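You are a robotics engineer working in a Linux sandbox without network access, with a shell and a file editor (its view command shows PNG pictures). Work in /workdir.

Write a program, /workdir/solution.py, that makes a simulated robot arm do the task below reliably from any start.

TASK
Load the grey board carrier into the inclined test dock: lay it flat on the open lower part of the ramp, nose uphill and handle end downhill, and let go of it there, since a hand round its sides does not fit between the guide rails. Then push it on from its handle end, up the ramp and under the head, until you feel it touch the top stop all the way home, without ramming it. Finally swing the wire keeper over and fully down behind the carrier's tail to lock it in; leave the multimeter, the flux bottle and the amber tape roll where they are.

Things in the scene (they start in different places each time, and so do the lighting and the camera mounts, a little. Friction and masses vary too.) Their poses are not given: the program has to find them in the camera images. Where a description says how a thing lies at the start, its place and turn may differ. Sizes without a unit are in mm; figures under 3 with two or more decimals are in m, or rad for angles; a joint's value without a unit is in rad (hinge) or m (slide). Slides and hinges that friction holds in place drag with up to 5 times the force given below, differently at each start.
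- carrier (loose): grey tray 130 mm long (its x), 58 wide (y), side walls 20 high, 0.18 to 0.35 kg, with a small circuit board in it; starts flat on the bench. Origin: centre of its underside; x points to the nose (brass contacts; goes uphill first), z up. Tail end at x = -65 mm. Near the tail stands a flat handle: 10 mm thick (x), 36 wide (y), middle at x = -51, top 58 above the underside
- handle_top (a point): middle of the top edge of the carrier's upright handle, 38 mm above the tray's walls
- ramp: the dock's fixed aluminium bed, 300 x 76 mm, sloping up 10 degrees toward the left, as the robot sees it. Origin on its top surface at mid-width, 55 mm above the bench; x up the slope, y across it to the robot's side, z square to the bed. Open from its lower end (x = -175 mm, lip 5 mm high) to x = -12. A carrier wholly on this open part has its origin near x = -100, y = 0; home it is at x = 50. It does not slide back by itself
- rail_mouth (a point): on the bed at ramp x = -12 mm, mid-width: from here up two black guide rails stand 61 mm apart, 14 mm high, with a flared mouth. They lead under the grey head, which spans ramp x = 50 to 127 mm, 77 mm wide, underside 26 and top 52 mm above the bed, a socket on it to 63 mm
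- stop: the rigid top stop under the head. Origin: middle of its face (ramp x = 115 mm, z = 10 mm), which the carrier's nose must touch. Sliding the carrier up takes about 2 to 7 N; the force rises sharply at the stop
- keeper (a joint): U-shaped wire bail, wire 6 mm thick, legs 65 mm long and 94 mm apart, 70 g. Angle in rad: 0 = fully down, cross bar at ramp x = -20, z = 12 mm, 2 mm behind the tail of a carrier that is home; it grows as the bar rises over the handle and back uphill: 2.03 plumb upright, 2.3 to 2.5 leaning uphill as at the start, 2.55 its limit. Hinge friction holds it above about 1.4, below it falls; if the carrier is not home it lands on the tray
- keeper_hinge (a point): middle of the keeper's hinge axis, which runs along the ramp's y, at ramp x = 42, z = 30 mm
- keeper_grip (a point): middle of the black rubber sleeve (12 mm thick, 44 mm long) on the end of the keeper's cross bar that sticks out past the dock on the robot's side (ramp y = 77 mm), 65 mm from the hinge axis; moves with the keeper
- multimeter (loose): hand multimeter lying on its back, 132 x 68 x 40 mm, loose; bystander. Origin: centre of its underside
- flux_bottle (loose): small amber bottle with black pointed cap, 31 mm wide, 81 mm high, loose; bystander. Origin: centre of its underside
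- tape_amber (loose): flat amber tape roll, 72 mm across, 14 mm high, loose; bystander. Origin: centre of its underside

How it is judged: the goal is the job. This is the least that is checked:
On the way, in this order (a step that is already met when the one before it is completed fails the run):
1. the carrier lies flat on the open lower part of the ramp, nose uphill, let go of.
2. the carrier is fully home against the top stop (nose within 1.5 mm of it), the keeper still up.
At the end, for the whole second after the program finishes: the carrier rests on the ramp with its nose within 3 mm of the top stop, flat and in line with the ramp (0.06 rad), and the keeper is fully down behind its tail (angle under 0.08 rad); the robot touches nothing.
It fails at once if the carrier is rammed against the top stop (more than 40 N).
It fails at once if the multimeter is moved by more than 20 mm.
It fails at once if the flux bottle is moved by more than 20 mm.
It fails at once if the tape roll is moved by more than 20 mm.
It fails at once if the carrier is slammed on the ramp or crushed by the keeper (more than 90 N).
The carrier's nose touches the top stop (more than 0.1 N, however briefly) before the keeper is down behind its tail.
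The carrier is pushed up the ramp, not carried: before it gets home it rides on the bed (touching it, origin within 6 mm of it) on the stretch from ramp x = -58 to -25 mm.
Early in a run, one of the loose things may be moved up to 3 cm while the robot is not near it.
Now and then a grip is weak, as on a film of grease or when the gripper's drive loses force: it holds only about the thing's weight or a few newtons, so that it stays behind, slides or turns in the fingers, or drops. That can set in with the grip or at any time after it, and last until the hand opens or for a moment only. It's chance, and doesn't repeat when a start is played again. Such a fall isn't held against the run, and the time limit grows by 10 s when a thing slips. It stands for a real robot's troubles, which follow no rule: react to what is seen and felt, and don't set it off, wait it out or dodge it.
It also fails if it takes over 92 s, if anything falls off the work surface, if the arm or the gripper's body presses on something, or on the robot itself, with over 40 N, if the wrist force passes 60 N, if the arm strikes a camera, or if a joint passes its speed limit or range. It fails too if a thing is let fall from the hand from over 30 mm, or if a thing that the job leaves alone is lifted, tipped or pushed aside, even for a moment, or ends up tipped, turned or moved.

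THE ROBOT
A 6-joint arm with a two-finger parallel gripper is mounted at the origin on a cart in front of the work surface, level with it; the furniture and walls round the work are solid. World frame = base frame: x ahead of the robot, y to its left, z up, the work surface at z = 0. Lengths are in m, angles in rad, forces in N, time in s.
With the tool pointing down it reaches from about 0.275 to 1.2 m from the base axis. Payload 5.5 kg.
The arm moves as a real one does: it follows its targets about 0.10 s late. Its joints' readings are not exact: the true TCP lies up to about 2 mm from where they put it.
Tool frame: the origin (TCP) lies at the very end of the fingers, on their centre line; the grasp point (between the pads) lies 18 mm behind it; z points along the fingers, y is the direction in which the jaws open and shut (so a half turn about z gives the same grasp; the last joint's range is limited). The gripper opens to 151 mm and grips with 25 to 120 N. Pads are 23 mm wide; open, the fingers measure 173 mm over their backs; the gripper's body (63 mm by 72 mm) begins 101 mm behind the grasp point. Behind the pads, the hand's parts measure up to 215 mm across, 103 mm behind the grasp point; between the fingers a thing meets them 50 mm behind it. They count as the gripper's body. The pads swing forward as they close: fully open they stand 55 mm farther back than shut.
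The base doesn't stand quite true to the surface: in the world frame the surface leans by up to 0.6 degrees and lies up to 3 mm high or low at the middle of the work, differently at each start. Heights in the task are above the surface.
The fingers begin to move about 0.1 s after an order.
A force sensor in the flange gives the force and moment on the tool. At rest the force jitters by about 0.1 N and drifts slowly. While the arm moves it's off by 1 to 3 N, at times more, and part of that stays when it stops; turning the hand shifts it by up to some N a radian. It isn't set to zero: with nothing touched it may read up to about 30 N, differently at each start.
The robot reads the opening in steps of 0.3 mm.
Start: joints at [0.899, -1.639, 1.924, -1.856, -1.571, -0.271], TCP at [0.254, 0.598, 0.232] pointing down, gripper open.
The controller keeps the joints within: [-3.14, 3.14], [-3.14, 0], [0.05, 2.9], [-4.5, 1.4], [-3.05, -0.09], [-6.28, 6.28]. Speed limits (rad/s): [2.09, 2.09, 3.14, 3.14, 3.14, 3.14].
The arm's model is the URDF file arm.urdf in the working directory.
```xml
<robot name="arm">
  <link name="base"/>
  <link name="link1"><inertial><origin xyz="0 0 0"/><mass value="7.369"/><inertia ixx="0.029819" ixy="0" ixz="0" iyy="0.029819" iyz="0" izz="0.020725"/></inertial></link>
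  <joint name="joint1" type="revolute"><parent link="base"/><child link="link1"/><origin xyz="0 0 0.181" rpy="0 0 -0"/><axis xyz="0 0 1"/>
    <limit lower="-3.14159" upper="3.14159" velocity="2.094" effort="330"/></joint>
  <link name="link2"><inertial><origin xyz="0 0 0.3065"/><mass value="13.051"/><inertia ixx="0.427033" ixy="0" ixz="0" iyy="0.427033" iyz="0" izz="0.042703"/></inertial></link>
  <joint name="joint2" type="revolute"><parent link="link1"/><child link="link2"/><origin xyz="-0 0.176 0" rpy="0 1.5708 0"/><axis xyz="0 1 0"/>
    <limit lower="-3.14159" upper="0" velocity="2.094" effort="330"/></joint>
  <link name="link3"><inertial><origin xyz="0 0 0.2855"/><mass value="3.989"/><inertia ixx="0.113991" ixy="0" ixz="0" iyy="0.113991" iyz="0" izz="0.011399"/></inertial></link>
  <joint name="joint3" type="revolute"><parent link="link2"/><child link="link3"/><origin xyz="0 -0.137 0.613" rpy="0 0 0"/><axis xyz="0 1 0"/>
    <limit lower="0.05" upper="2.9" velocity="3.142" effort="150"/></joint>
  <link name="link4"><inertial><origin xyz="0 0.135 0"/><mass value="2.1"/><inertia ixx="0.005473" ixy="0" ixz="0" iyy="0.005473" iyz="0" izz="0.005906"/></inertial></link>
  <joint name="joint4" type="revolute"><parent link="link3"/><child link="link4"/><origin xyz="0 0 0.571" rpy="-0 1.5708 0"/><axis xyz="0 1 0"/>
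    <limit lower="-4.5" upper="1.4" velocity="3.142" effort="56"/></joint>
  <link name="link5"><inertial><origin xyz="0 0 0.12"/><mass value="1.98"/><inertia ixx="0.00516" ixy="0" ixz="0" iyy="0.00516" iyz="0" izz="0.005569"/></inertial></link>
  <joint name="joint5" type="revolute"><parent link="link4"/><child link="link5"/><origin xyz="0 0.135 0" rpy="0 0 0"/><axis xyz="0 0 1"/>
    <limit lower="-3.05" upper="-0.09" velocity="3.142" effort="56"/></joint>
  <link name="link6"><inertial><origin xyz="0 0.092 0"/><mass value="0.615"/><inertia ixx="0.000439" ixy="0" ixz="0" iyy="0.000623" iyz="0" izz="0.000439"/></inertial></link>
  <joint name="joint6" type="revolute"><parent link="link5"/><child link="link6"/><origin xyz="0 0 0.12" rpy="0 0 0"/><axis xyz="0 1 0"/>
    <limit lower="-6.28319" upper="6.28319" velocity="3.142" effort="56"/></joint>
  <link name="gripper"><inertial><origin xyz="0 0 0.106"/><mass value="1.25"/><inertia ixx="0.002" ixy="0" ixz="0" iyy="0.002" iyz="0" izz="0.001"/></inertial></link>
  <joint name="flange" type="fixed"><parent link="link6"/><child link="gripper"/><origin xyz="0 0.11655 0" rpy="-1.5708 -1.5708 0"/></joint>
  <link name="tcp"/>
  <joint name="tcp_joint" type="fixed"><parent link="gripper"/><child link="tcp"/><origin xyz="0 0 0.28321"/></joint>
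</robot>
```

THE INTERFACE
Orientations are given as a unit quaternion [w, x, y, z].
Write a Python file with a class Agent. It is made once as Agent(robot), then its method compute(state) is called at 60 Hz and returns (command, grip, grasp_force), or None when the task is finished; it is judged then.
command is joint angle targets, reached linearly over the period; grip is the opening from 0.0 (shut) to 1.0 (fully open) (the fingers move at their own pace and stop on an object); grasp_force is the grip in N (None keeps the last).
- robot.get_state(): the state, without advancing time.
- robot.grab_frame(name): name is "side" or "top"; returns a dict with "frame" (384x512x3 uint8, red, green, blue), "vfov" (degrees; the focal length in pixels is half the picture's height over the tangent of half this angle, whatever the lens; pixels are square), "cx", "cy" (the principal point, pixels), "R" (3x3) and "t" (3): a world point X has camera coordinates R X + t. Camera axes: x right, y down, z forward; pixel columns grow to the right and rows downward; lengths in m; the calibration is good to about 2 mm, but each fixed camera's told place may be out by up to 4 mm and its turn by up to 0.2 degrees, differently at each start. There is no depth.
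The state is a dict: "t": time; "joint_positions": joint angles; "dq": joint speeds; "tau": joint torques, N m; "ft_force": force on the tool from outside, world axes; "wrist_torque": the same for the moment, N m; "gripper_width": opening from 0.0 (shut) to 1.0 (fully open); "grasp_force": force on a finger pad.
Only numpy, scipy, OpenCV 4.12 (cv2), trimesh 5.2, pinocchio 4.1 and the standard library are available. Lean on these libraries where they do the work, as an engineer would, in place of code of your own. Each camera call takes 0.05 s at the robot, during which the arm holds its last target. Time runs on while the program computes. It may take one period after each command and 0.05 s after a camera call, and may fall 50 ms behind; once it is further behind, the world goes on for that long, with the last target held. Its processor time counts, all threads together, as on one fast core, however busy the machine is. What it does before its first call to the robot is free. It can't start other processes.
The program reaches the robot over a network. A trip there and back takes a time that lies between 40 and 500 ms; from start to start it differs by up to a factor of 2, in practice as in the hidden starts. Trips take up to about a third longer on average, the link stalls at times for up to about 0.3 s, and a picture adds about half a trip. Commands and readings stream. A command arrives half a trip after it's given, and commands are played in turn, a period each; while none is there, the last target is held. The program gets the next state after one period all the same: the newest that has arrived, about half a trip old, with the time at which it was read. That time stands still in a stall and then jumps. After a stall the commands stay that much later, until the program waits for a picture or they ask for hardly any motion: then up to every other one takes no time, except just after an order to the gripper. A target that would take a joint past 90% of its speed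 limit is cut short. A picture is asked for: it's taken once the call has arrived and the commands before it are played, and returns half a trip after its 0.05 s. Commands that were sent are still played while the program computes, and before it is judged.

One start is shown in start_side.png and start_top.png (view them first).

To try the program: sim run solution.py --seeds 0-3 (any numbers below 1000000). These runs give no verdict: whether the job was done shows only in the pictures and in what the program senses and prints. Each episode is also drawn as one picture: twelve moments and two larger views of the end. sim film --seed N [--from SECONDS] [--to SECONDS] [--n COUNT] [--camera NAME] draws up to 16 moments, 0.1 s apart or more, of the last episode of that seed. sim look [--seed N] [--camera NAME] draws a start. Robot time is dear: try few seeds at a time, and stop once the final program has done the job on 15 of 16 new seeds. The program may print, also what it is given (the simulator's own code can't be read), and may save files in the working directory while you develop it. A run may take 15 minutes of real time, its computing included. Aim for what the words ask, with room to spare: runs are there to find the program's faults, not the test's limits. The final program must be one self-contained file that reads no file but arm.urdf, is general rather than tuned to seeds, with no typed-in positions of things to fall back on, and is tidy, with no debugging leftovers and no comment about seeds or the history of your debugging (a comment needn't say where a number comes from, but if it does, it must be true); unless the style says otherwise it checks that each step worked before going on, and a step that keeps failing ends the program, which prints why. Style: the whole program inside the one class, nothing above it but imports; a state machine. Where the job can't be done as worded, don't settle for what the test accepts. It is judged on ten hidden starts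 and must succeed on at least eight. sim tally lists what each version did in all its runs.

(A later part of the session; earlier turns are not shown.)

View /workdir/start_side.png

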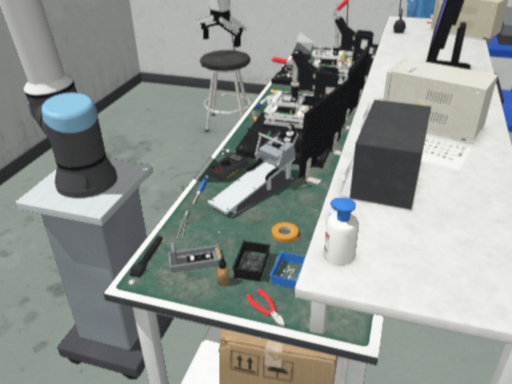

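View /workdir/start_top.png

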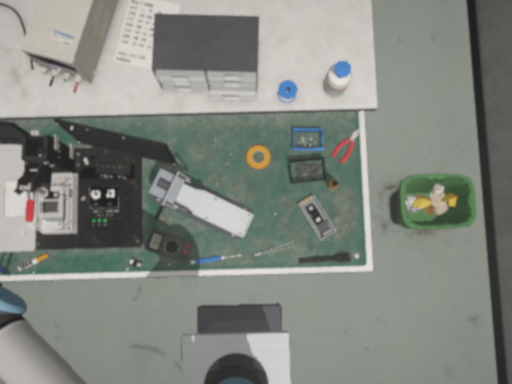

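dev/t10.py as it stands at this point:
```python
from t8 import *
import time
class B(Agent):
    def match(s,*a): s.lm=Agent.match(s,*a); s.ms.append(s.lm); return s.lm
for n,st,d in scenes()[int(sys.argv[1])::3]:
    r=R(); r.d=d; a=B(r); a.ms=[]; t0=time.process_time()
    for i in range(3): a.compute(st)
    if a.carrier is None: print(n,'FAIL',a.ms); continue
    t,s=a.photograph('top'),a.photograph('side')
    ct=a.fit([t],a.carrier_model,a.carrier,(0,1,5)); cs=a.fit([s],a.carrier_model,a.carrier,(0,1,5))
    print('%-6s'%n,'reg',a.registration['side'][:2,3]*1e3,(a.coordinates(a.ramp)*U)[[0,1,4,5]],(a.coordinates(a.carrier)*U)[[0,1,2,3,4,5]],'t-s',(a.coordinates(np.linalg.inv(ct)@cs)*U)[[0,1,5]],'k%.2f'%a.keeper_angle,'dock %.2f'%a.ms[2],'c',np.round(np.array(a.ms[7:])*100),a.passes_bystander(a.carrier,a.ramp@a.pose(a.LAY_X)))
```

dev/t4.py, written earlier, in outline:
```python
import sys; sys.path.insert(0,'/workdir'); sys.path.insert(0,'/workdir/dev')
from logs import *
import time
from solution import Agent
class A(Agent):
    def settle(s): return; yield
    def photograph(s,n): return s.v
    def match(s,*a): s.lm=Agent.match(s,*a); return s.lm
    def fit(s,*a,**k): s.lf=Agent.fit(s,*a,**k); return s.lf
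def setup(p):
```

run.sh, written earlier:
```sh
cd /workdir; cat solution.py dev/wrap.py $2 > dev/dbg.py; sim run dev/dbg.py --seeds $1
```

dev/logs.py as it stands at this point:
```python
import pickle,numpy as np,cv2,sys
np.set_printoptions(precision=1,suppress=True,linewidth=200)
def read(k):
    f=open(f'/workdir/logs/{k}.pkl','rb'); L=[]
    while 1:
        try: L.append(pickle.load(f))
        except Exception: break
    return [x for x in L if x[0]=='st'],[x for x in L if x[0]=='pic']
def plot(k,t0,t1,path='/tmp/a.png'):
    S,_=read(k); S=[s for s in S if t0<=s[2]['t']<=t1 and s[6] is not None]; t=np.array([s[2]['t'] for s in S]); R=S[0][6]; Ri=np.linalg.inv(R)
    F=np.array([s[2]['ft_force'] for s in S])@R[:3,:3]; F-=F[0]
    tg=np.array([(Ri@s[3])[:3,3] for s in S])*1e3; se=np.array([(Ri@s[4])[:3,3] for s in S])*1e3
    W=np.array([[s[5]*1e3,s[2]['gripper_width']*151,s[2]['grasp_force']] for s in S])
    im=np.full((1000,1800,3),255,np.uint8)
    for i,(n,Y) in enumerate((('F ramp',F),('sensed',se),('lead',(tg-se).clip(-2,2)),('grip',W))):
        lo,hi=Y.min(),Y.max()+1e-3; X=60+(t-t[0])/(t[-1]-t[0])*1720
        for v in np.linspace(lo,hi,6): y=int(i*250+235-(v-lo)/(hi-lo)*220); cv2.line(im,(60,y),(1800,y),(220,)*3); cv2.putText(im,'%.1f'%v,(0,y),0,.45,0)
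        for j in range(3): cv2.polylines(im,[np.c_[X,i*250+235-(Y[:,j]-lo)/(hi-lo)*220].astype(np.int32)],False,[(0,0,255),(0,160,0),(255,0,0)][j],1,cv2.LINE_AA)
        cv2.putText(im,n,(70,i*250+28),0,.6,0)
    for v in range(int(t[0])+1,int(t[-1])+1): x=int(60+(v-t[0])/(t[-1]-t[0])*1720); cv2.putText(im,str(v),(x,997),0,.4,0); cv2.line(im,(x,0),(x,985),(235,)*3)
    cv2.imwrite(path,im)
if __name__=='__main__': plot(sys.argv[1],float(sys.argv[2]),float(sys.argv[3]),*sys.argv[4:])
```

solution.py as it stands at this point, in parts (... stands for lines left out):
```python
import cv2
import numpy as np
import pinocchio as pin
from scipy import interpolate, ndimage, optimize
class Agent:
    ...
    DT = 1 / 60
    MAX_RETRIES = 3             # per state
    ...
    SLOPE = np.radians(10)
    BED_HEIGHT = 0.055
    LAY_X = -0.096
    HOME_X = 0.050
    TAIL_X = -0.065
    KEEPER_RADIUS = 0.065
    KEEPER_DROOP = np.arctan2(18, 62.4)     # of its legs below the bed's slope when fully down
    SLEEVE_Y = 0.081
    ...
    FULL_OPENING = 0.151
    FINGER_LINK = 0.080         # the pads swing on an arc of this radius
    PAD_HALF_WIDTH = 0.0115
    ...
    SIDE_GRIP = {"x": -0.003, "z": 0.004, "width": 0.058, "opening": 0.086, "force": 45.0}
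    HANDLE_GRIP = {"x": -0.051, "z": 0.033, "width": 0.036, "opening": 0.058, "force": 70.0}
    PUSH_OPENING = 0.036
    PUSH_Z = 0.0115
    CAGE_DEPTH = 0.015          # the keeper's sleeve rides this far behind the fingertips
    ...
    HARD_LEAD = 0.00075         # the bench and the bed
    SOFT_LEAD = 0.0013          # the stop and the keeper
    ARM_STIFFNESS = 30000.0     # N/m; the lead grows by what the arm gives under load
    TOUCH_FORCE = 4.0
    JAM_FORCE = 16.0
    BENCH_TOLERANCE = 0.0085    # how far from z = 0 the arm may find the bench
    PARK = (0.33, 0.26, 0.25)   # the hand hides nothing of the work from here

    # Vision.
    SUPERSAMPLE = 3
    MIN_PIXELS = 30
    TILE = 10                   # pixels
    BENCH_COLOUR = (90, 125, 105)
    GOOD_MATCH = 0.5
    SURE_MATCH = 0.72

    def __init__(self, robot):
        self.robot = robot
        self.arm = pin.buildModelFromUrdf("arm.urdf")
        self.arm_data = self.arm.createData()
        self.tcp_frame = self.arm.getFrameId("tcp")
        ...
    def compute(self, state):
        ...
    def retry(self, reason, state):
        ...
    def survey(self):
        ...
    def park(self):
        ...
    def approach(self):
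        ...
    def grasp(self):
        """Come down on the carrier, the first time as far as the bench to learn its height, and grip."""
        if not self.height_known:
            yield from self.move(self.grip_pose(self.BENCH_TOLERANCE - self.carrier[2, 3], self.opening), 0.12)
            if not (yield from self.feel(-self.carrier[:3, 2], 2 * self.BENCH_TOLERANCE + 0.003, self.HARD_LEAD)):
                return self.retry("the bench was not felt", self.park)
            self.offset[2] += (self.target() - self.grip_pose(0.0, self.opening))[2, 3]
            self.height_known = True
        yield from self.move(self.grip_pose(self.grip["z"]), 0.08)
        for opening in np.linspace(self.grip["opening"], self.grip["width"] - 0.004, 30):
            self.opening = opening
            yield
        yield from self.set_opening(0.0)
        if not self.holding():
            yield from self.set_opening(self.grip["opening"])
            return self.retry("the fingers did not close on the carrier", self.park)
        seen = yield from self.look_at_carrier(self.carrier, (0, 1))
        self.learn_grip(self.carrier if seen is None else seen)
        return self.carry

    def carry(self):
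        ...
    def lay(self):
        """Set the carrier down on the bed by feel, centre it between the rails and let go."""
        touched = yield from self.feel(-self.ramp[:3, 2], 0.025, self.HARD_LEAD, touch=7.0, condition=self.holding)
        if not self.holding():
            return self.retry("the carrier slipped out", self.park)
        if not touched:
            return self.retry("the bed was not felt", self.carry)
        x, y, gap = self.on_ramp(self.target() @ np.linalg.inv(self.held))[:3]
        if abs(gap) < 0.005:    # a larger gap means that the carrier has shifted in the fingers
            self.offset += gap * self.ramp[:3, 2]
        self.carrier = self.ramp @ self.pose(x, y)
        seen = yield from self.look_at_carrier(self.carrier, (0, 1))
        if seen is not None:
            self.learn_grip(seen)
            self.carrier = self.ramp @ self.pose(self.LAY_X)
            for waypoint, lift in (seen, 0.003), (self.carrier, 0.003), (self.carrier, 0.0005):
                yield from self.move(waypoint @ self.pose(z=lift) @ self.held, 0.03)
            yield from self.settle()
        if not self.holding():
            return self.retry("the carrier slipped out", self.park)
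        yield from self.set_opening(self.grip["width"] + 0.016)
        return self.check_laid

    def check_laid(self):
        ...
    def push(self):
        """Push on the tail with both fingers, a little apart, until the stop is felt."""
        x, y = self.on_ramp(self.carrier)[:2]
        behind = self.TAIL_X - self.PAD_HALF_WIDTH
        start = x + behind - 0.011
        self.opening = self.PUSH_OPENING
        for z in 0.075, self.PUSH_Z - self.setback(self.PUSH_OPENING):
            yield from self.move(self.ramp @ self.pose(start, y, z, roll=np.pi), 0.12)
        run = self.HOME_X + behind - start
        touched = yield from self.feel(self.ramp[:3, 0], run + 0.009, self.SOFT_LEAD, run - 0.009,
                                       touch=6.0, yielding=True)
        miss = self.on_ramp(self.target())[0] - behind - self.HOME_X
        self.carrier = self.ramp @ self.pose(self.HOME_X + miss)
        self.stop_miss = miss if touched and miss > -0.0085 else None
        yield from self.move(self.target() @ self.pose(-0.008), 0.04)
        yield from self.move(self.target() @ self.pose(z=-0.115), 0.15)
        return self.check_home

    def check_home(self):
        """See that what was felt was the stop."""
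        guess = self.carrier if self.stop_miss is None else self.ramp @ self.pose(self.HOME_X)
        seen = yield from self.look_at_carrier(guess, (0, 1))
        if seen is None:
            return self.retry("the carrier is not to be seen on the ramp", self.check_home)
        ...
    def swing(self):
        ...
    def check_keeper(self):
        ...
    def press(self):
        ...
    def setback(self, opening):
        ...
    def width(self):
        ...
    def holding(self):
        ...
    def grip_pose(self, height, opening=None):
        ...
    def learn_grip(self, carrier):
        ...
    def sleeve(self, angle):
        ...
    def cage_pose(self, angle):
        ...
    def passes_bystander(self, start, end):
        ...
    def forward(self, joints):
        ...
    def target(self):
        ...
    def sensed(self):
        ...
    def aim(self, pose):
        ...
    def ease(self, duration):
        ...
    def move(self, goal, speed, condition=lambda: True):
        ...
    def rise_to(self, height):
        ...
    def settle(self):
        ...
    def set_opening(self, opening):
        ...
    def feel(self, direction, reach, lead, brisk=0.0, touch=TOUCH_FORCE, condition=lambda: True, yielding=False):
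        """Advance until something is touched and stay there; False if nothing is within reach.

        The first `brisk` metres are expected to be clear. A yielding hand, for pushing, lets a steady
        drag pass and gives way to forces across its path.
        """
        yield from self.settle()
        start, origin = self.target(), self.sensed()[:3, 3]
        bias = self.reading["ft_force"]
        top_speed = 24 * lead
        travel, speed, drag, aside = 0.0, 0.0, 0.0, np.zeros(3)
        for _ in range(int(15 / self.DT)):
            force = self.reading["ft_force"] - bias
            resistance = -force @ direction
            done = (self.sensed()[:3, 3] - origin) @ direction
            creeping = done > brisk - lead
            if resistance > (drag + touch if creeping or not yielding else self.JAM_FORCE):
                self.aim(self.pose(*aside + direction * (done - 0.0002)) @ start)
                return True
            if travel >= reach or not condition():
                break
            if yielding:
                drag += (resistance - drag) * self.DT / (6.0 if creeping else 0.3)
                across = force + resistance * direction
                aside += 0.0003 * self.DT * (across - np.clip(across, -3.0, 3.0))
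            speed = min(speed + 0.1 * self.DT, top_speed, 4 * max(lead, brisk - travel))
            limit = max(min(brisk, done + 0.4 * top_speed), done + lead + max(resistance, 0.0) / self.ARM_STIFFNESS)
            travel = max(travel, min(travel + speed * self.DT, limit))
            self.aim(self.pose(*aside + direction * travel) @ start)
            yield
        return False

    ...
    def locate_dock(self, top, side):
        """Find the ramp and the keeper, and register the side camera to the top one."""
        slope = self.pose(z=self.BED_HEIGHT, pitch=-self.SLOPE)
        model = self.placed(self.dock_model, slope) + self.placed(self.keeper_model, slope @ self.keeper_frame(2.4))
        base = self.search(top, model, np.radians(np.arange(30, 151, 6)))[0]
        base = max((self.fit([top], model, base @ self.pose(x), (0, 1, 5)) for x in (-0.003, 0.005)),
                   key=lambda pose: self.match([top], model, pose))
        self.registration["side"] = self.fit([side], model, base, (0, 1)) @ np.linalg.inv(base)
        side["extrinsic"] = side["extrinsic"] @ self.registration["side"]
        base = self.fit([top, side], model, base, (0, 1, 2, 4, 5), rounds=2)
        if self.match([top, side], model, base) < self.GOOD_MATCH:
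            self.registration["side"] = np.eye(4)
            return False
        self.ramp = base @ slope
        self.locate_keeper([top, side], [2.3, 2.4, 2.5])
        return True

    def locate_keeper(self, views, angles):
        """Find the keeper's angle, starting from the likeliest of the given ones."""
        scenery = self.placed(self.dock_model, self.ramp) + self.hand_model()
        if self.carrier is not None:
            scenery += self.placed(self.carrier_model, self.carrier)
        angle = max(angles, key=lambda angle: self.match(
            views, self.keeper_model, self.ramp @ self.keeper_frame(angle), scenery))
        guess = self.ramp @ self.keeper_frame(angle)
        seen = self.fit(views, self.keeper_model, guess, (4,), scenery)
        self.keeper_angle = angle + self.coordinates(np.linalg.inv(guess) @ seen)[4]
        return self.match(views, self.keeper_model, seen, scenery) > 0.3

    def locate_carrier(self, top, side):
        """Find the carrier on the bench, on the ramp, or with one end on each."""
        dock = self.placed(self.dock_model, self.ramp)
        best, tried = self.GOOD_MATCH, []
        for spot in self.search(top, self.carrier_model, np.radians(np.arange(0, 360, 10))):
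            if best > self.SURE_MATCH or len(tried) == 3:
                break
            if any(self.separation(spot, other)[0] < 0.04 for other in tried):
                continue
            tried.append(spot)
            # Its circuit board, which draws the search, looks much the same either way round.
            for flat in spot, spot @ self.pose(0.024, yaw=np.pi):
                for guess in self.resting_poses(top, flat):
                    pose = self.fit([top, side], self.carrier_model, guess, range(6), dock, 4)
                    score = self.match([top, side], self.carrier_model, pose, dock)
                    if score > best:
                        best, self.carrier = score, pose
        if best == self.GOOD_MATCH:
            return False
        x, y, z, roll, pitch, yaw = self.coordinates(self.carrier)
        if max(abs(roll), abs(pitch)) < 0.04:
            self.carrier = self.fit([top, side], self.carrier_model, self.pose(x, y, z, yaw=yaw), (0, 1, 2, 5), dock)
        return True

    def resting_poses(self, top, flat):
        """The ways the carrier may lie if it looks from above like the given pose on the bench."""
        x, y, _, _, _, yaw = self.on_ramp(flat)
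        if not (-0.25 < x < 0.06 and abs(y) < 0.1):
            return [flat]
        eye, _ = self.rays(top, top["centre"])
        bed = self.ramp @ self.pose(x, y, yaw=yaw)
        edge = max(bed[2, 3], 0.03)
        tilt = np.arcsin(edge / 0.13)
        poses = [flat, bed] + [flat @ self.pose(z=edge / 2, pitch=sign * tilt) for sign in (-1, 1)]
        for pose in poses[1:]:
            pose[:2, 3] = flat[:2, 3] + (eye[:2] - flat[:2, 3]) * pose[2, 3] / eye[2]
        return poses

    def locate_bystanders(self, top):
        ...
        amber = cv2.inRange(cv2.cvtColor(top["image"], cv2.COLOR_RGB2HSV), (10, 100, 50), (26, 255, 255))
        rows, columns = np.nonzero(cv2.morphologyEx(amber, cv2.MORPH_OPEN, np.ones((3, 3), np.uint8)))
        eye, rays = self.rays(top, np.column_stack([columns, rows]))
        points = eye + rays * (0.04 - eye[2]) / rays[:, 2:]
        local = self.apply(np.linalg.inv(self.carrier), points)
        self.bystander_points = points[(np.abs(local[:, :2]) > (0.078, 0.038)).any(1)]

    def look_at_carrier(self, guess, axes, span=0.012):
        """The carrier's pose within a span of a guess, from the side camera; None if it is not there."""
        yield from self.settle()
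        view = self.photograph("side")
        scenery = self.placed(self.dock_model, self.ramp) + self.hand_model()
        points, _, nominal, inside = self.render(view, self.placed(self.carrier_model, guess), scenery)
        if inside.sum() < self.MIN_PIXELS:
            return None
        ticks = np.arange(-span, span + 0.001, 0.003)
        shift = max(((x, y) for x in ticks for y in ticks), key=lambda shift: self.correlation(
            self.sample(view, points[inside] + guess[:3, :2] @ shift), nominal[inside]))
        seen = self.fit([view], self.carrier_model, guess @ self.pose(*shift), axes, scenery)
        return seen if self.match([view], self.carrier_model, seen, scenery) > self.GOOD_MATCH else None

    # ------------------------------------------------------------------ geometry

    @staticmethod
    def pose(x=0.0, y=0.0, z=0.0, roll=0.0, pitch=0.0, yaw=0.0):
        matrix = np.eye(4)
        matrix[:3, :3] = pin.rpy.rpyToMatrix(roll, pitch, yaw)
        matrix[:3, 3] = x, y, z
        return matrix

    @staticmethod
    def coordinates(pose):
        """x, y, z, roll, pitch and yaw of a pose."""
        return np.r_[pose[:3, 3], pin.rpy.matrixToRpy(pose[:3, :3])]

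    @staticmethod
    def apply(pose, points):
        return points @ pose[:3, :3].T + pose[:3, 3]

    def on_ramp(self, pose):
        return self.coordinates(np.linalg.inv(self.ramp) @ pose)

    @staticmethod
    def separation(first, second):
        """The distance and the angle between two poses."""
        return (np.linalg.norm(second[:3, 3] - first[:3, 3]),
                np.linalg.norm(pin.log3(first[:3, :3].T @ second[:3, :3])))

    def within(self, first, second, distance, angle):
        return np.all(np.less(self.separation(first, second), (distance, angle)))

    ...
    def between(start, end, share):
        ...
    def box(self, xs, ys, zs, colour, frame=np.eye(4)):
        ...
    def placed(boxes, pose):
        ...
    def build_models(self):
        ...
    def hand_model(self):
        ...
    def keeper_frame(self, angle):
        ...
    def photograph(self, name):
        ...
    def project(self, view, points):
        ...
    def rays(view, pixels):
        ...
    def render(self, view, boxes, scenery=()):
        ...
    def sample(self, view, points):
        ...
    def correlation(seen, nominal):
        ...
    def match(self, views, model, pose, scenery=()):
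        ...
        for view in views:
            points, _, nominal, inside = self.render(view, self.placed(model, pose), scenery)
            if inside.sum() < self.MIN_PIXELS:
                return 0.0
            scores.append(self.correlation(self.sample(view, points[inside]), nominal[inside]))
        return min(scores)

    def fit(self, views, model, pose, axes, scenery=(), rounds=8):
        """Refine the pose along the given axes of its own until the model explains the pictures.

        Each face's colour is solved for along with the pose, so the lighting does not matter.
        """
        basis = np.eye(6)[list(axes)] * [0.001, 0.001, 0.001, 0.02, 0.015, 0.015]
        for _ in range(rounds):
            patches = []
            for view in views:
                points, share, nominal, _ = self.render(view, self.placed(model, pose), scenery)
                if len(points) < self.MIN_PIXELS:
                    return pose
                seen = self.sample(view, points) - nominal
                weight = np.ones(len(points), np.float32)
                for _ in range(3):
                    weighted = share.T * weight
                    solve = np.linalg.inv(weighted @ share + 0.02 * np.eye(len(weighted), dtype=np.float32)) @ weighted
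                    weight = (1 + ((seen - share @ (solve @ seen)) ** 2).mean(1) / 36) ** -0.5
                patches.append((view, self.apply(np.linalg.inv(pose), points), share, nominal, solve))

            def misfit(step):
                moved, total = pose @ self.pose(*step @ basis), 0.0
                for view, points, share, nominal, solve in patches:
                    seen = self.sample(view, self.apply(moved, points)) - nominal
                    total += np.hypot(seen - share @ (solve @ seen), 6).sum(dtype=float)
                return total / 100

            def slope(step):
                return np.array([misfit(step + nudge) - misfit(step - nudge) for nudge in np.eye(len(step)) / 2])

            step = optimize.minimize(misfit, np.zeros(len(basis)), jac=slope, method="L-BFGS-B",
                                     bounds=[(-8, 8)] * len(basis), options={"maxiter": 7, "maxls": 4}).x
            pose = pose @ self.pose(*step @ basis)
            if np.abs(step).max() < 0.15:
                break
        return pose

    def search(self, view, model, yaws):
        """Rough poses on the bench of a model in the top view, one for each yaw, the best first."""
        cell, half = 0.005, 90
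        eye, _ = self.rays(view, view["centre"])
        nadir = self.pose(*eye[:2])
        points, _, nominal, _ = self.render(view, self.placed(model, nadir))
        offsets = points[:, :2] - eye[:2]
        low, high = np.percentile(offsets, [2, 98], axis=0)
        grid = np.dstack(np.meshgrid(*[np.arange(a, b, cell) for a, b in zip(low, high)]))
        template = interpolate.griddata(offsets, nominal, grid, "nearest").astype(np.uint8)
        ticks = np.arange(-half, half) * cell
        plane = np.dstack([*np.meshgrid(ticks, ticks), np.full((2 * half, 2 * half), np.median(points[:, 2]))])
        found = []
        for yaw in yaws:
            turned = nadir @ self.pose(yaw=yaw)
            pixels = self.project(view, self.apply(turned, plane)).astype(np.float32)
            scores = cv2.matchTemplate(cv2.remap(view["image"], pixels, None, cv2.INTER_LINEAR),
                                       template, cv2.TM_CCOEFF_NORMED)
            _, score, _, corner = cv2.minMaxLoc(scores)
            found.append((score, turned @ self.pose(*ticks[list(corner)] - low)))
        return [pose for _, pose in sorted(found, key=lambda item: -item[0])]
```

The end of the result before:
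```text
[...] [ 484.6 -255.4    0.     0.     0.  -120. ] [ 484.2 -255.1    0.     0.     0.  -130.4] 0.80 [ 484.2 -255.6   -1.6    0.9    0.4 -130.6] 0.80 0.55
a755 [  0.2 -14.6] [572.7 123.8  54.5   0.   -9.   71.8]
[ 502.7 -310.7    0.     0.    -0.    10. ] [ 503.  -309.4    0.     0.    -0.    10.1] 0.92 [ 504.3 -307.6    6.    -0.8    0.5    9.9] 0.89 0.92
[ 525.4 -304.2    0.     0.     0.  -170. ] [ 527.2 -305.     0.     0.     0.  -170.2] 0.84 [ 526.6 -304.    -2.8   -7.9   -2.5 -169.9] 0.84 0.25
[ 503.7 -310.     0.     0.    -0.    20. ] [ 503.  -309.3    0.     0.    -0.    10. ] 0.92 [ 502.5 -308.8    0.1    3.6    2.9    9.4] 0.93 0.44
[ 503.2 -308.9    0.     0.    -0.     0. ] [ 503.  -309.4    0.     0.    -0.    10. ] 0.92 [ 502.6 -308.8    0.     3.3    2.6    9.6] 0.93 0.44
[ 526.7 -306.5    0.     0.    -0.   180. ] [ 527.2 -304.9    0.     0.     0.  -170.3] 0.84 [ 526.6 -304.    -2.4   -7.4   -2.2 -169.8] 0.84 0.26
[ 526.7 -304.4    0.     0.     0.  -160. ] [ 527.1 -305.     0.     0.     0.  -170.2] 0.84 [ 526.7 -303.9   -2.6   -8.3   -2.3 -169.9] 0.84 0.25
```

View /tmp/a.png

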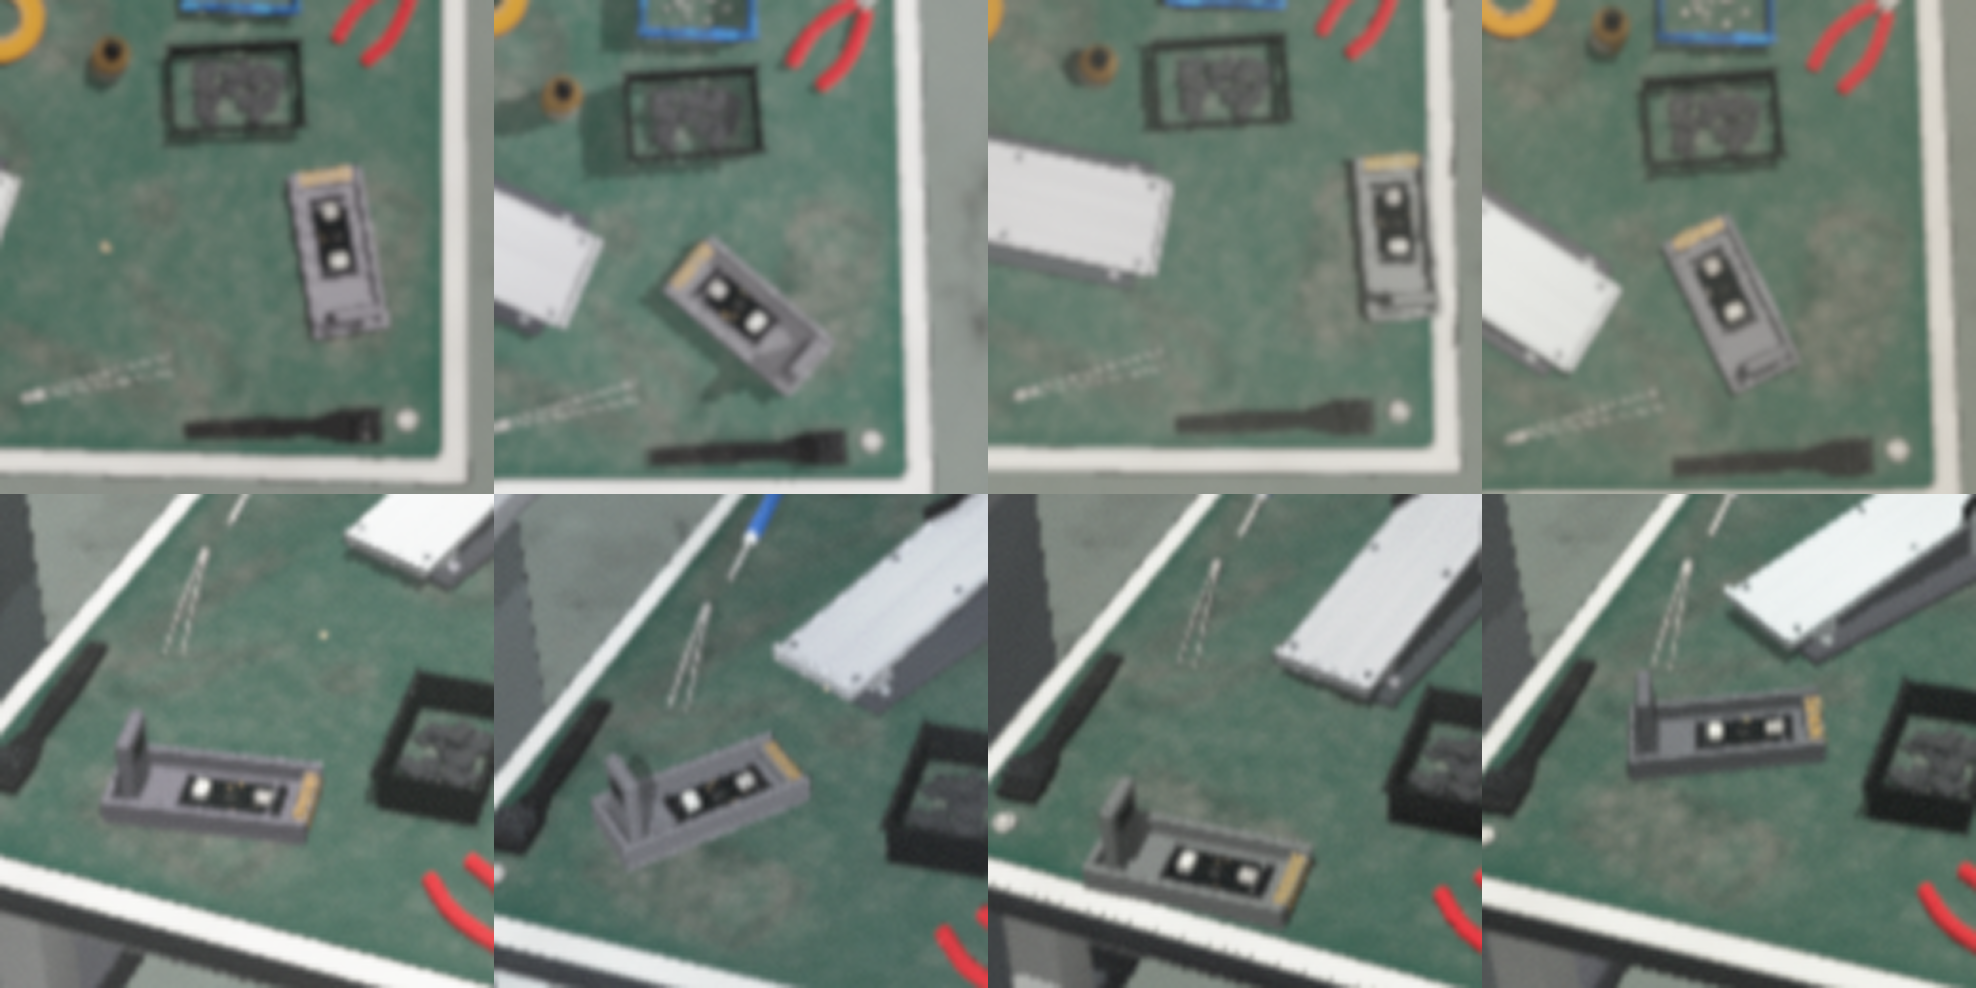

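```bash
cd /workdir; python - <<'E'
s=open('solution.py').read()
def rep(a,b):
    global s
    assert s.count(a)==1,(s.count(a),a); s=s.replace(a,b)
def block(a,b,new):
    global s
    i=s.index(a); j=s.index(b,i); s=s[:i]+new+s[j:]
block("        if abs(gap) < 0.005:","        self.carrier = self.ramp @ self.pose(x, y)",'''        # More of a gap than this is not the bed's height but the carrier's shift in the fingers.
        self.offset += np.clip(gap, -0.004, 0.005) * self.ramp[:3, 2]
''')
block("        points, _, nominal, inside = self.render(view, self.placed(self.carrier_model, guess)","        return seen if",'''        guess = self.scan(view, self.carrier_model, guess, self.sideways(guess, span), scenery)
        seen = self.fit([view], self.carrier_model, guess, axes, scenery)
''')
rep('''    def fit(self''','''    @staticmethod
    def sideways(pose, span):
        """A grid of shifts in the x-y plane of a pose."""
        ticks = np.arange(-span, span + 0.001, 0.003)
        return [pose[:3, :2] @ (x, y) for x in ticks for y in ticks]

    def scan(self, view, model, pose, shifts, scenery=()):
        """The pose moved by whichever of the shifts suits the picture best."""
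        points, _, nominal, inside = self.render(view, self.placed(model, pose), scenery)
        if inside.sum() < self.MIN_PIXELS:
            return pose
        points, nominal = points[inside], nominal[inside]
        shift = max(shifts, key=lambda shift: self.correlation(self.sample(view, points + shift), nominal))
        return self.pose(*shift) @ pose

    def fit(self''')
rep('''        self.registration["side"] = self.fit([side], model, base, (0, 1)) @ np.linalg.inv(base)
''','''        from_side = self.fit([side], model, self.scan(side, model, base, self.sideways(base, 0.021)), (0, 1))
        self.registration["side"] = from_side @ np.linalg.inv(base)
''')
rep('''                    pose = self.fit([top, side], self.carrier_model, guess, range(6), dock, 4)
''','''                    line_of_sight = np.outer(np.linspace(-0.008, 0.008, 13), eye - guess[:3, 3])
                    guess = self.scan(side, self.carrier_model, guess, line_of_sight, dock)
                    pose = self.fit([top, side], self.carrier_model, guess, range(6), dock, 4)
''')
rep('''        best, tried = self.GOOD_MATCH, []
''','''        eye, _ = self.rays(top, top["centre"])
        best, tried = self.GOOD_MATCH, []
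''')
rep("self.resting_poses(top, flat)","self.resting_poses(eye, flat)")
rep('''    def resting_poses(self, top, flat):
        """The ways the carrier may lie if it looks from above like the given pose on the bench."""''','''    def resting_poses(self, eye, flat):
        """The ways the carrier may lie if, to an eye above, it looks like the given pose on the bench."""''')
rep('''            return [flat]
        eye, _ = self.rays(top, top["centre"])
''','''            return [flat]
''')
rep("len(tried) == 3","len(tried) == 4")
rep('''            _, score, _, corner = cv2.minMaxLoc(scores)
            found.append((score, turned @ self.pose(*ticks[list(corner)] - low)))
''','''            for _ in range(2):
                _, score, _, corner = cv2.minMaxLoc(scores)
                found.append((score, turned @ self.pose(*ticks[list(corner)] - low)))
                cv2.circle(scores, corner, 10, -1, cv2.FILLED)
''')
rep("one for each yaw","two for each yaw")
open('solution.py','w').write(s)
E
export OMP_NUM_THREADS=1 OPENBLAS_NUM_THREADS=1; for i in 0 1 2; do python dev/t10.py $i > /tmp/p$i.txt & done; wait; cat /tmp/p[012].txt | cut -c1-200; python dev/t4.py 5740 b4c0 | cut -c1-14,46-85
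```

```text
cap0   reg [-6.6  7. ] [558.6  60.  -10.1  82.8] [ 488.5 -361.7   -4.1    0.     0.    -2.4] t-s [0.5 0.5 0. ] k2.35 dock 0.92 c [94. 76.] False
cap3   reg [ 6.6 -4.1] [562.8  -2.   -9.9  71.4] [ 446.8 -307.4    0.2    0.     0.   -17.5] t-s [0.3 0.3 0.3] k2.31 dock 0.94 c [91. 63.] False
cap6   reg [1.6 8.4] [563.   22.   -9.6  65.1] [ 499.8 -285.2   -0.7    0.    -0.    10.4] t-s [-0.8 -0.1 -0.4] k2.45 dock 0.94 c [93. 79.] False
cap9   reg [-10.1   3.1] [548.6  67.7  -9.8  76.7] [ 518.1 -329.6   -3.2    0.    -0.    19.5] t-s [ 0.2 -0.1 -0.2] k2.42 dock 0.94 c [90. 78.] True
cap12  reg [-5.7 -1.8] [554.   14.5  -9.9  70.5] [ 500.7 -262.7   -0.3    0.    -0.    31.3] t-s [ 1.6 -0.   0.6] k2.37 dock 0.95 c [91. 73.] False
3afa   reg [1.8 1.3] [556.4  31.4  -9.5  59.9] [ 471.3 -298.9   -1.4    0.    -0.    21.7] t-s [ 0.1  0.  -0.1] k2.43 dock 0.94 c [92. 76.] False
54b5   reg [1.7 1.2] [544.4  53.6  -9.7  83. ] [ 493.8 -243.1    1.2    0.    -0.    25.6] t-s [ 0.3 -0.  -0.2] k2.34 dock 0.94 c [93. 78.] False
1ee0   reg [-3.3 15.3] [550.   97.1  -9.4  79.3] [ 508.1 -298.6   -0.8    0.     0.   -22. ] t-s [-0.2 -0.1  0.2] k2.49 dock 0.94 c [92. 65.] False
3629   reg [-0.7 -8.6] [588.8  13.5 -10.1  55.4] [ 482.8 -341.6   -1.     0.    -0.     1.9] t-s [ 2.1  1.6 -0.3] k2.34 dock 0.95 c [84. 67.] False
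513c   reg [-1.3 -5.5] [548.6  -9.3  -9.8  79.2] [ 510.6 -367.8    2.5    0.    -0.     3.4] t-s [ 1.9  0.9 -1.4] k2.48 dock 0.95 c [ 5. -9. 66. 81.] False
6f4a   reg [-1.5  9.2] [555.3  14.7  -9.6  57.5] [ 480.7 -239.5   -3.2    0.    -0.    24.4] t-s [-2.3  0.1 -0.3] k2.40 dock 0.94 c [90. 77. 77. 78. 77.] False
8dc8   reg [-2.5 13.5] [569.7  -3.8 -10.4  61.8] [ 491.9 -291.1   -4.7    0.     0.   -12.5] t-s [-0.1 -0.2  0.7] k2.39 dock 0.95 c [88. 63.] False
a755   reg [  0.2 -14.8] [572.7 123.6  -9.   71.8] [ 504.5 -307.4    6.3    0.    -0.     9.8] t-s [ 3.1  0.7 -0.1] k2.36 dock 0.94 c [89. 72.] True
bce0   reg [-1.3  3.3] [578.6  12.3  -9.8  79. ] [ 485.  -252.2   -1.3    0.    -0.     9. ] t-s [ 1.1  0.3 -0.1] k2.43 dock 0.91 c [87. 74.] True
ce49   reg [ 2.  -0.2] [558.6  33.9  -9.7  80.8] [ 483.4 -288.7    1.     0.    -0.    27.9] t-s [ 1.6 -0.1  0.1] k2.34 dock 0.96 c [80. 66.] False
da51   reg [-3.8  9.2] [559.7  34.3  -9.7  62.6] [ 480.9 -264.    -2.     0.    -0.    26.5] t-s [-0.3  0.  -0. ] k2.38 dock 0.94 c [89. 76.] False
ee32   reg [-10.    7.7] [537.  101.4  -9.4  80.9] [ 470.6 -238.9    0.2    0.    -0.    55.5] t-s [-0.4  0.2 -0.7] k2.48 dock 0.95 c [91. 70.] False
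cap1   reg [  5.7 -10. ] [520.   97.6  -9.4  81.4] [ 469.4 -351.4    2.3    0.     0.   -16.1] t-s [ 0.9  0.6 -0.2] k2.43 dock 0.94 c [90. 58.] False
cap4   reg [-3.2  3. ] [539.7  44.8 -10.3  60.8] [ 472.9 -225.8   -4.7    0.    -0.    27.2] t-s [-0.2  0.1  0.6] k2.39 dock 0.95 c [89. 74.] False
cap7   reg [-5.8  1.6] [547.2  55.8 -10.1  68. ] [ 490.  -286.    -2.8    0.    -0.    18. ] t-s [0.2 0.2 0.1] k2.43 dock 0.93 c [90. 77.] False
cap10  reg [ 5.8 -2.6] [532.4 115.  -10.   61.5] [ 475.9 -322.     0.7    0.    -0.     7.7] t-s [2.4 0.8 0.4] k2.38 dock 0.87 c [81. 67.] False
cap13  reg [-6.5  4.8] [568.2 -12.8  -9.9  67.9] [ 485.1 -360.3   -2.1    0.     0.   -13.9] t-s [-0.2 -0.1 -0.1] k2.35 dock 0.95 c [92. 56.] False
7498   reg [  0.6 -12.9] [578.8 -23.8  -9.8  59.3] [ 489.4 -324.8    2.9    0.     0.   -13.8] t-s [2.4 1.2 0.6] k2.38 dock 0.96 c [86. 57.] False
0e94   reg [  0.5 -12.1] [536.5  70.3  -9.7  67.4] [ 532.4 -308.3    4.5    0.     0.   -36.6] t-s [2.3 2.3 0. ] k2.42 dock 0.94 c [48. 79.] False
2d45   reg [ 0.6 -7.7] [573.9 107.3  -9.6  82. ] [ 473.1 -258.     4.     0.    -0.    14.8] t-s [ 1.2  0.3 -0.3] k2.40 dock 0.94 c [93. 76.] False
4387   reg [ 3.2 14.7] [580.7  18.9  -9.7  54.7] [ 494.4 -276.7   -2.3    0.    -0.    15. ] t-s [-1.7 -0.1 -0.7] k2.31 dock 0.94 c [89. 76.] False
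5672   reg [-0.9  6.3] [564.2  19.3 -10.   66.4] [ 467.8 -274.3   -2.     0.    -0.    49.1] t-s [-1.2  0.6 -1. ] k2.38 dock 0.93 c [ 67.  56.   7. -21.  16. -29.   8.  13.] False
747e   reg [-1.9 -0.8] [566.2  25.1  -9.9  79.6] [ 487.4 -331.1   -2.1    0.    -0.    44.2] t-s [ 0.9 -0.1 -0. ] k2.40 dock 0.94 c [85. 72.] False
97a4   reg [-7.  -9.3] [535.9  91.4  -9.5  73.1] [ 494.4 -233.7    1.6    0.    -0.    18.8] t-s [-0.4  0.  -0.3] k2.49 dock 0.94 c [93. 78.] True
a8b8   reg [3.9 2.1] [538.1 -25.1 -10.2  81. ] [ 500.  -309.    -3.6    0.    -0.    12.7] t-s [-0.7 -0.1  0.4] k2.40 dock 0.95 c [92. 78.] False
bd54   reg [3.7 0.9] [567.8 100.3 -10.5  69.9] [ 481.8 -279.7   -2.7    0.    -0.    30.3] t-s [0.2 0.  0.2] k2.30 dock 0.91 c [93. 78.] False
d116   reg [  6. -15.] [553.   26.4  -9.5  73.5] [ 488.8 -356.     5.7    0.     0.    -6.8] t-s [ 3.8  1.8 -1.1] k2.42 dock 0.94 c [85. 61.] False
dc44   reg [  5.3 -11. ] [578.4  82.7  -9.8  82.7] [ 462.4 -262.3    1.2    0.     0.   -11.2] t-s [ 1.6  0.8 -0.3] k2.42 dock 0.93 c [91. 64.] False
cap2   reg [-2.9 -0.8] [552.3  24.9 -10.5  64.8] [ 495.5 -276.8   -2.3    0.     0.   -19.7] t-s [1.4 1.2 0.7] k2.36 dock 0.85 c [84. 51.] False
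cap5   reg [0.2 1.6] [544.   47.9 -10.1  64.9] [ 486.8 -365.8   -2.6    0.    -0.     9.2] t-s [ 0.6  0.3 -0.5] k2.32 dock 0.93 c [75. 89.] False
cap8   reg [ 1.6 -7.8] [547.  -16.4  -9.7  76.8] [ 512.  -343.9    2.5    0.     0.    -8. ] t-s [ 2.5  1.1 -0.3] k2.50 dock 0.94 c [90. 68.] False
cap11  reg [-4.9  6.7] [588.9   6.2  -9.8  62.3] [ 475.4 -347.3   -3.1    0.    -0.    15.7] t-s [ 0.2  0.1 -0.1] k2.50 dock 0.94 c [86. 70.] False
6990   reg [ 5.4 -7.4] [532.3  21.3 -10.8  68. ] [ 498.6 -284.7    1.5    0.     0.   -21.3] t-s [1.4 1.2 0.7] k2.29 dock 0.85 c [84. 49.] False
9912   reg [ 1.7 -7.2] [536.9 107.1 -10.1  64.8] [ 470.6 -257.1   -0.8    0.    -0.     1.6] t-s [2.  0.6 0.5] k2.30 dock 0.95 c [88. 68.] False
1dff   reg [ 6.3 -7.6] [562.5   4.9  -9.6  58.9] [ 496.2 -285.5    2.     0.    -0.     0.8] t-s [0.4 0.2 0.4] k2.38 dock 0.95 c [91. 74.] False
34eb   reg [  2.3 -11.9] [601.4  10.2  -9.7  81.1] [ 506.5 -303.3   -2.4    0.    -0.    22.4] t-s [0.6 0.1 0.3] k2.43 dock 0.93 c [89. 77.] False
456f   reg [-1.9  8.3] [553.   23.8  -9.5  72.6] [ 448.9 -315.3    0.6    0.     0.   -20.6] t-s [ 0.  -0.1 -0.8] k2.40 dock 0.93 c [55. 88.] False
5a1a   reg [-3.4  3.1] [580.7  19.1  -9.4  63.1] [ 480.9 -253.7    0.5    0.    -0.    17. ] t-s [ 2.3  0.7 -0.4] k2.30 dock 0.94 c [85. 69.] True
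7a5e   reg [ 4.2 -4.7] [575.  17. -10.  65.] [ 465.  -269.9   -1.5    0.    -0.    55.7] t-s [ 1.5 -0.5  0.1] k2.41 dock 0.94 c [87. 65.] True
99fe   reg [-4.9 -1.6] [538.3 121.5  -9.7  66.1] [ 473.7 -284.4   -0.1    0.     0.    -9. ] t-s [-0.5 -0.2  0.1] k2.37 dock 0.95 c [92. 72.] False
ad87   reg [-0.6 -0.5] [590.2  12.8  -9.8  55.5] [ 500.9 -300.8   -0.5    0.    -0.    29.4] t-s [ 0.6 -0.1  0.4] k2.50 dock 0.85 c [78. 66.] False
cd9b   reg [2. 8.] [536.7 115.  -10.3  59.7] [ 479.1 -231.5   -0.1    0.    -0.    15.4] t-s [ 0.2 -0.1  0.5] k2.30 dock 0.95 c [91. 77.] False
d8b5   reg [-7.4 11.4] [546.6  36.9  -9.9  66.5] [ 475.3 -282.    -3.1    0.     0.   -15.4] t-s [-1.5 -1.4 -0.5] k2.43 dock 0.94 c [82. 54.] False
de00   reg [ 3.2 -2.9] [586.7   5.5  -9.7  61.2] [ 478.7 -341.5    1.8    0.    -0.    19.2] t-s [-1.4  0.  -0.4] k2.40 dock 0.95 c [71. 84.] False
5740
  approach   [  1.6 -20.7   0.   -0.6] 0.77 [  1.4 -20
  approach   [  0.1  0.  -0.4] 0.73 [-0.3  0.7 -0.   0
  grasp      [0.  0. ] 0.39 [0.1 3.4 0.  0. ] 0.41 0.1
  approach   [ -0.1  0.  -0.8] 0.74 [-0.1  0.2  0.  -0
  grasp      [0.  0. ] 0.40 [0.6 3.2 0.  0. ] 0.41 0.1
  approach   [ -0.1  0.  -0.9] 0.76 [ 0.1 -0.5  0.  -1
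  grasp      [0.  0. ] 0.45 [1.2 3.4 0.  0. ] 0.44 0.1
  approach   [ -0.1  0.  -0.8] 0.78 [ 0.4  2.   0.  -6
  grasp      [  3.  -0.   0. ] 0.52 [ 2.7  7.4 -0.   0
  lay        [-95.6   1.1  -0.3   0. ] 0.77 [-95.1   1
  lay        [-97.3  -1.8  -0.    0. ] 0.80 [-97.3  -2
  check_laid [-97.4   0.6   0.   -0.1] 0.72 [-97.4   0
b4c0
  approach   [ 26.9  0.  -0. ] 0.83 [-3.7 27.2  0.  -0
  approach   [ -0.2 -0.   0.4] 0.82 [-0.3  0.1 -0.   0
  grasp      [  0.8 -0.   0. ] 0.78 [-0.   0.9 -0.   0
  approach   [ -0.6 -0.   0.4] 0.87 [ 0.4 -0.8  0.   0
  grasp      [  1.4 -0.   0. ] 0.73 [-0.9  1.7 -0.   0
  lay        [-95.8   1.4  -1.8   0. ] 0.78 [-95.5   1
  lay        [-95.5   3.    0.    0. ] 0.80 [-95.4   4
  check_laid [-95.9  -1.2   0.   -1.2] 0.77 [-96.   -0
```

```bash
cd /workdir; python - <<'E'
s=open('solution.py').read()
def rep(a,b):
    global s
    assert s.count(a)==1,(s.count(a),a); s=s.replace(a,b)
rep('''        seen = yield from self.look_at_carrier(self.carrier, (0, 1))
        self.learn_grip(self.carrier if seen is None else seen)
''','''        self.held = np.linalg.inv(self.carrier) @ self.target()
        seen = yield from self.look_at_carrier(self.carrier, (0, 1), least=self.FAIR_MATCH)
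        if seen is not None:
            self.learn_grip(seen)
''')
rep('''        seen = yield from self.look_at_carrier(self.carrier, (0, 1))
        if seen is not None:
            self.learn_grip(seen)
            self.carrier =''','''        seen = yield from self.look_at_carrier(self.carrier, (0, 1))
        if seen is not None:
            self.learn_grip(seen)
            self.carrier =''')
rep("span=0.012):","span=0.012, least=GOOD_MATCH):")
rep("seen, scenery) > self.GOOD_MATCH else None","seen, scenery) > least else None")
rep("    GOOD_MATCH = 0.5\n","    FAIR_MATCH = 0.35           # enough for a thing that is thin, or half hidden by the hand\n    GOOD_MATCH = 0.5\n")
rep("seen, scenery) > 0.3\n","seen, scenery) > self.FAIR_MATCH\n")
rep('''        touched = yield from self.feel(self.ramp[:3, 0], run + 0.009, self.SOFT_LEAD, run - 0.009,
                                       touch=6.0, yielding=True)
''','''        uphill = self.ramp[:3, 0]
        doubt = 0.006 + 2 * np.sqrt(uphill[:2] @ self.offset_covariance @ uphill[:2])
        touched = yield from self.feel(uphill, run + doubt, self.SOFT_LEAD, run - doubt, touch=6.0, yielding=True)
''')
rep("miss > -0.0085","miss > -doubt")
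rep("range(int(15 / self.DT))","range(int(20 / self.DT))")
open('solution.py','w').write(s)
E
cat > dev/t12.py <<'E'
from t4 import *
import sol_gn,os
class G(sol_gn.Agent):
    settle=A.settle; photograph=A.photograph
    def fit(s,*a,**k): s.lf=sol_gn.Agent.fit(s,*a,**k); return s.lf
worst=[]
for f in sorted(os.listdir('/workdir/logs')):
    S,P=read(f[:-4])
    if len(f)<8: continue
    for p in P:
        if p[2] not in('approach','lay','check_laid','grasp','check_home'): continue
        a=setup(p); g=G(None); g.__dict__.update({k:v for k,v in a.__dict__.items() if k in('reading','offset','ramp','carrier','joints','v')})
        gs=a.carrier; ax=(0,1,5) if p[2] in('approach','check_laid') else (0,1)
        if p[2]=='lay':
            if p is not [q for q in P if q[2]=='lay'][-1]: continue
            gs=a.ramp@a.pose(a.LAY_X)
        for b in(a,g): run(b.look_at_carrier(gs,ax,.039 if p[2]=='approach' else .012))
        d=(a.coordinates(np.linalg.inv(g.lf)@a.lf)*U)[[0,1,5]]; worst.append((np.abs(d).max(),f,p[2],d,round(a.lm,2)))
print(len(worst)); [print(w[1:]) for w in sorted(worst,key=lambda w:-w[0])[:8]]; print(); [print(w[1:]) for w in sorted(worst,key=lambda w:w[4])[:12]]
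E
export OMP_NUM_THREADS=1 OPENBLAS_NUM_THREADS=1; python dev/t12.py; sh dev/run.sh 106; sh dev/run.sh 216;  sh dev/run.sh 227
```

```text
115
('0a2c.pkl', 'grasp', array([-8.5,  1. ,  0. ]), 0.05)
('7498.pkl', 'grasp', array([-0.2, -0.5,  0. ]), 0.65)
('5740.pkl', 'check_home', array([0.1, 0.5, 0. ]), 0.72)
('9912.pkl', 'lay', array([-0.4,  0.1,  0. ]), 0.82)
('5740.pkl', 'grasp', array([-0.3, -0.4,  0. ]), 0.4)
('7498.pkl', 'grasp', array([0.3, 0. , 0. ]), 0.57)
('3ff0.pkl', 'approach', array([ 0. , -0. ,  0.3]), 0.83)
('5740.pkl', 'grasp', array([ 0. , -0.3,  0. ]), 0.45)

('0a2c.pkl', 'grasp', array([-8.5,  1. ,  0. ]), 0.05)
('5740.pkl', 'grasp', array([ 0. , -0.1,  0. ]), 0.39)
('5740.pkl', 'grasp', array([-0.3, -0.4,  0. ]), 0.4)
('5740.pkl', 'grasp', array([ 0. , -0.3,  0. ]), 0.45)
('5740.pkl', 'grasp', array([0.2, 0.1, 0. ]), 0.52)
('7498.pkl', 'grasp', array([0.3, 0. , 0. ]), 0.57)
('04d6.pkl', 'grasp', array([0.1, 0. , 0. ]), 0.65)
('04d6.pkl', 'approach', array([ 0.1, -0.1,  0.2]), 0.65)
('04d6.pkl', 'approach', array([ 0.1, -0.1,  0.3]), 0.65)
('7498.pkl', 'grasp', array([-0.2, -0.5,  0. ]), 0.65)
('7498.pkl', 'approach', array([-0. ,  0.1,  0.2]), 0.65)
('decb.pkl', 'grasp', array([-0.1, -0.1,  0. ]), 0.65)
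seed 106: stopped at 17.19 s: the program stopped with an error, or used up its computing time (17.19 s, 4.42 s of it while the program computed)
  peaks (forces smoothed over 0.04 s; joint_speed as a share of its limit): {'wrist_N': 20.5, 'joint_speed': 0.63}
  printed:
    Traceback (most recent call last):
      File "/workdir/dev/dbg.py", line 820, in compute
        r=_B.compute(s,st); n=s.state.__name__ if s.state else 'end'
      File "/workdir/dev/dbg.py", line 88, in compute
        next(self.activity)
        ~~~~^^^^^^^^^^^^^^^
      File "/workdir/dev/dbg.py", line 162, in grasp
        seen = yield from self.look_at_carrier(self.carrier, (0, 1), least=self.FAIR_MATCH)
                          ~~~~~~~~~~~~~~~~~~~~^^^^^^^^^^^^^^^^^^^^^^^^^^^^^^^^^^^^^^^^^^^^^
    TypeError: Agent.look_at_carrier() got an unexpected keyword argument 'least'
    log 547f
    0.0 survey off [0. 0. 0.] w151.1
         keeper 2.294 m0.80
         carrier True [84.1 48.8] [ 498.5 -284.7    1.5    0.     0.   -21.2] [-301.   -83.3    3.1  -10.8    0.1  -89.2]
    0.0 approach off [0. 0. 0.] w151.1
         look m0.86 d [27.   1.4  0.   0.  -0.   0.2] ramp [-299.2 -110.3    2.8  -10.8    0.2  -89.1]
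         look m0.86 d [-0.1  0.1  0.   0.  -0.   0. ] ramp [-299.2 -110.2    2.7  -10.8    0.2  -89. ]
    9.3 grasp off [0. 0. 0.] w86.0
         feel True 5.3s [-302.3 -107.3  -13.3]
seed 106 drawn, picture: /workdir/pics/film_76_106.png
1 run
seed 216: stopped at 13.74 s: the program stopped with an error, or used up its computing time (13.74 s, 4.09 s of it while the program computed)
  peaks (forces smoothed over 0.04 s; joint_speed as a share of its limit): {'wrist_N': 17.26, 'joint_speed': 0.64}
  printed:
    Traceback (most recent call last):
      File "/workdir/dev/dbg.py", line 820, in compute
        r=_B.compute(s,st); n=s.state.__name__ if s.state else 'end'
      File "/workdir/dev/dbg.py", line 88, in compute
        next(self.activity)
        ~~~~^^^^^^^^^^^^^^^
      File "/workdir/dev/dbg.py", line 162, in grasp
        seen = yield from self.look_at_carrier(self.carrier, (0, 1), least=self.FAIR_MATCH)
                          ~~~~~~~~~~~~~~~~~~~~^^^^^^^^^^^^^^^^^^^^^^^^^^^^^^^^^^^^^^^^^^^^^
    TypeError: Agent.look_at_carrier() got an unexpected keyword argument 'least'
    log 04df
    0.0 survey off [0. 0. 0.] w151.1
         keeper 2.360 m0.80
         carrier True [87.2 71. ] [ 504.8 -307.3    6.9    0.    -0.    10. ] [-432.8  -70.3   20.4   -8.     4.3  -62.1]
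    0.0 approach off [0. 0. 0.] w151.1
         look m0.82 d [ -4.  -15.2   0.    0.   -0.    0.1] ramp [-447.9  -73.9   22.8   -8.     4.3  -62.1]
         look m0.81 d [ 0.4  0.4  0.   0.   0.  -0.6] ramp [-447.4  -74.1   22.7   -8.     4.2  -62.6]
    8.6 grasp off [0. 0. 0.] w86.0
         feel True 2.6s [-451.9  -71.3    6.6]
seed 216 drawn, picture: /workdir/pics/film_77_216.png
1 run
seed 227: stopped at 14.10 s: the program stopped with an error, or used up its computing time (14.1 s, 3.72 s of it while the program computed)
  peaks (forces smoothed over 0.04 s; joint_speed as a share of its limit): {'wrist_N': 17.28, 'joint_speed': 0.67}
  printed:
    Traceback (most recent call last):
      File "/workdir/dev/dbg.py", line 820, in compute
        r=_B.compute(s,st); n=s.state.__name__ if s.state else 'end'
      File "/workdir/dev/dbg.py", line 88, in compute
        next(self.activity)
        ~~~~^^^^^^^^^^^^^^^
      File "/workdir/dev/dbg.py", line 162, in grasp
        seen = yield from self.look_at_carrier(self.carrier, (0, 1), least=self.FAIR_MATCH)
                          ~~~~~~~~~~~~~~~~~~~~^^^^^^^^^^^^^^^^^^^^^^^^^^^^^^^^^^^^^^^^^^^^^
    TypeError: Agent.look_at_carrier() got an unexpected keyword argument 'least'
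    log 6a79
    0.0 survey off [0. 0. 0.] w151.1
         keeper 2.416 m0.85
         carrier True [86.6 65.3] [ 465.  -270.    -1.6    0.    -0.    55.7] [-311.7  -21.6   -2.4   -1.6    9.9   -9.4]
    0.0 approach off [0. 0. 0.] w151.1
         look m0.82 d [21.  -9.7  0.   0.   0.  -1.2] ramp [-292.8  -34.6   -5.8   -1.8    9.8  -10.7]
         look m0.77 d [-0.7 -0.4  0.   0.  -0.   0.4] ramp [-293.5  -34.8   -5.6   -1.8    9.9  -10.3]
    8.2 grasp off [0. 0. 0.] w86.0
         feel True 3.5s [-297.5  -34.   -15.8]
seed 227 drawn, picture: /workdir/pics/film_78_227.png
1 run
```

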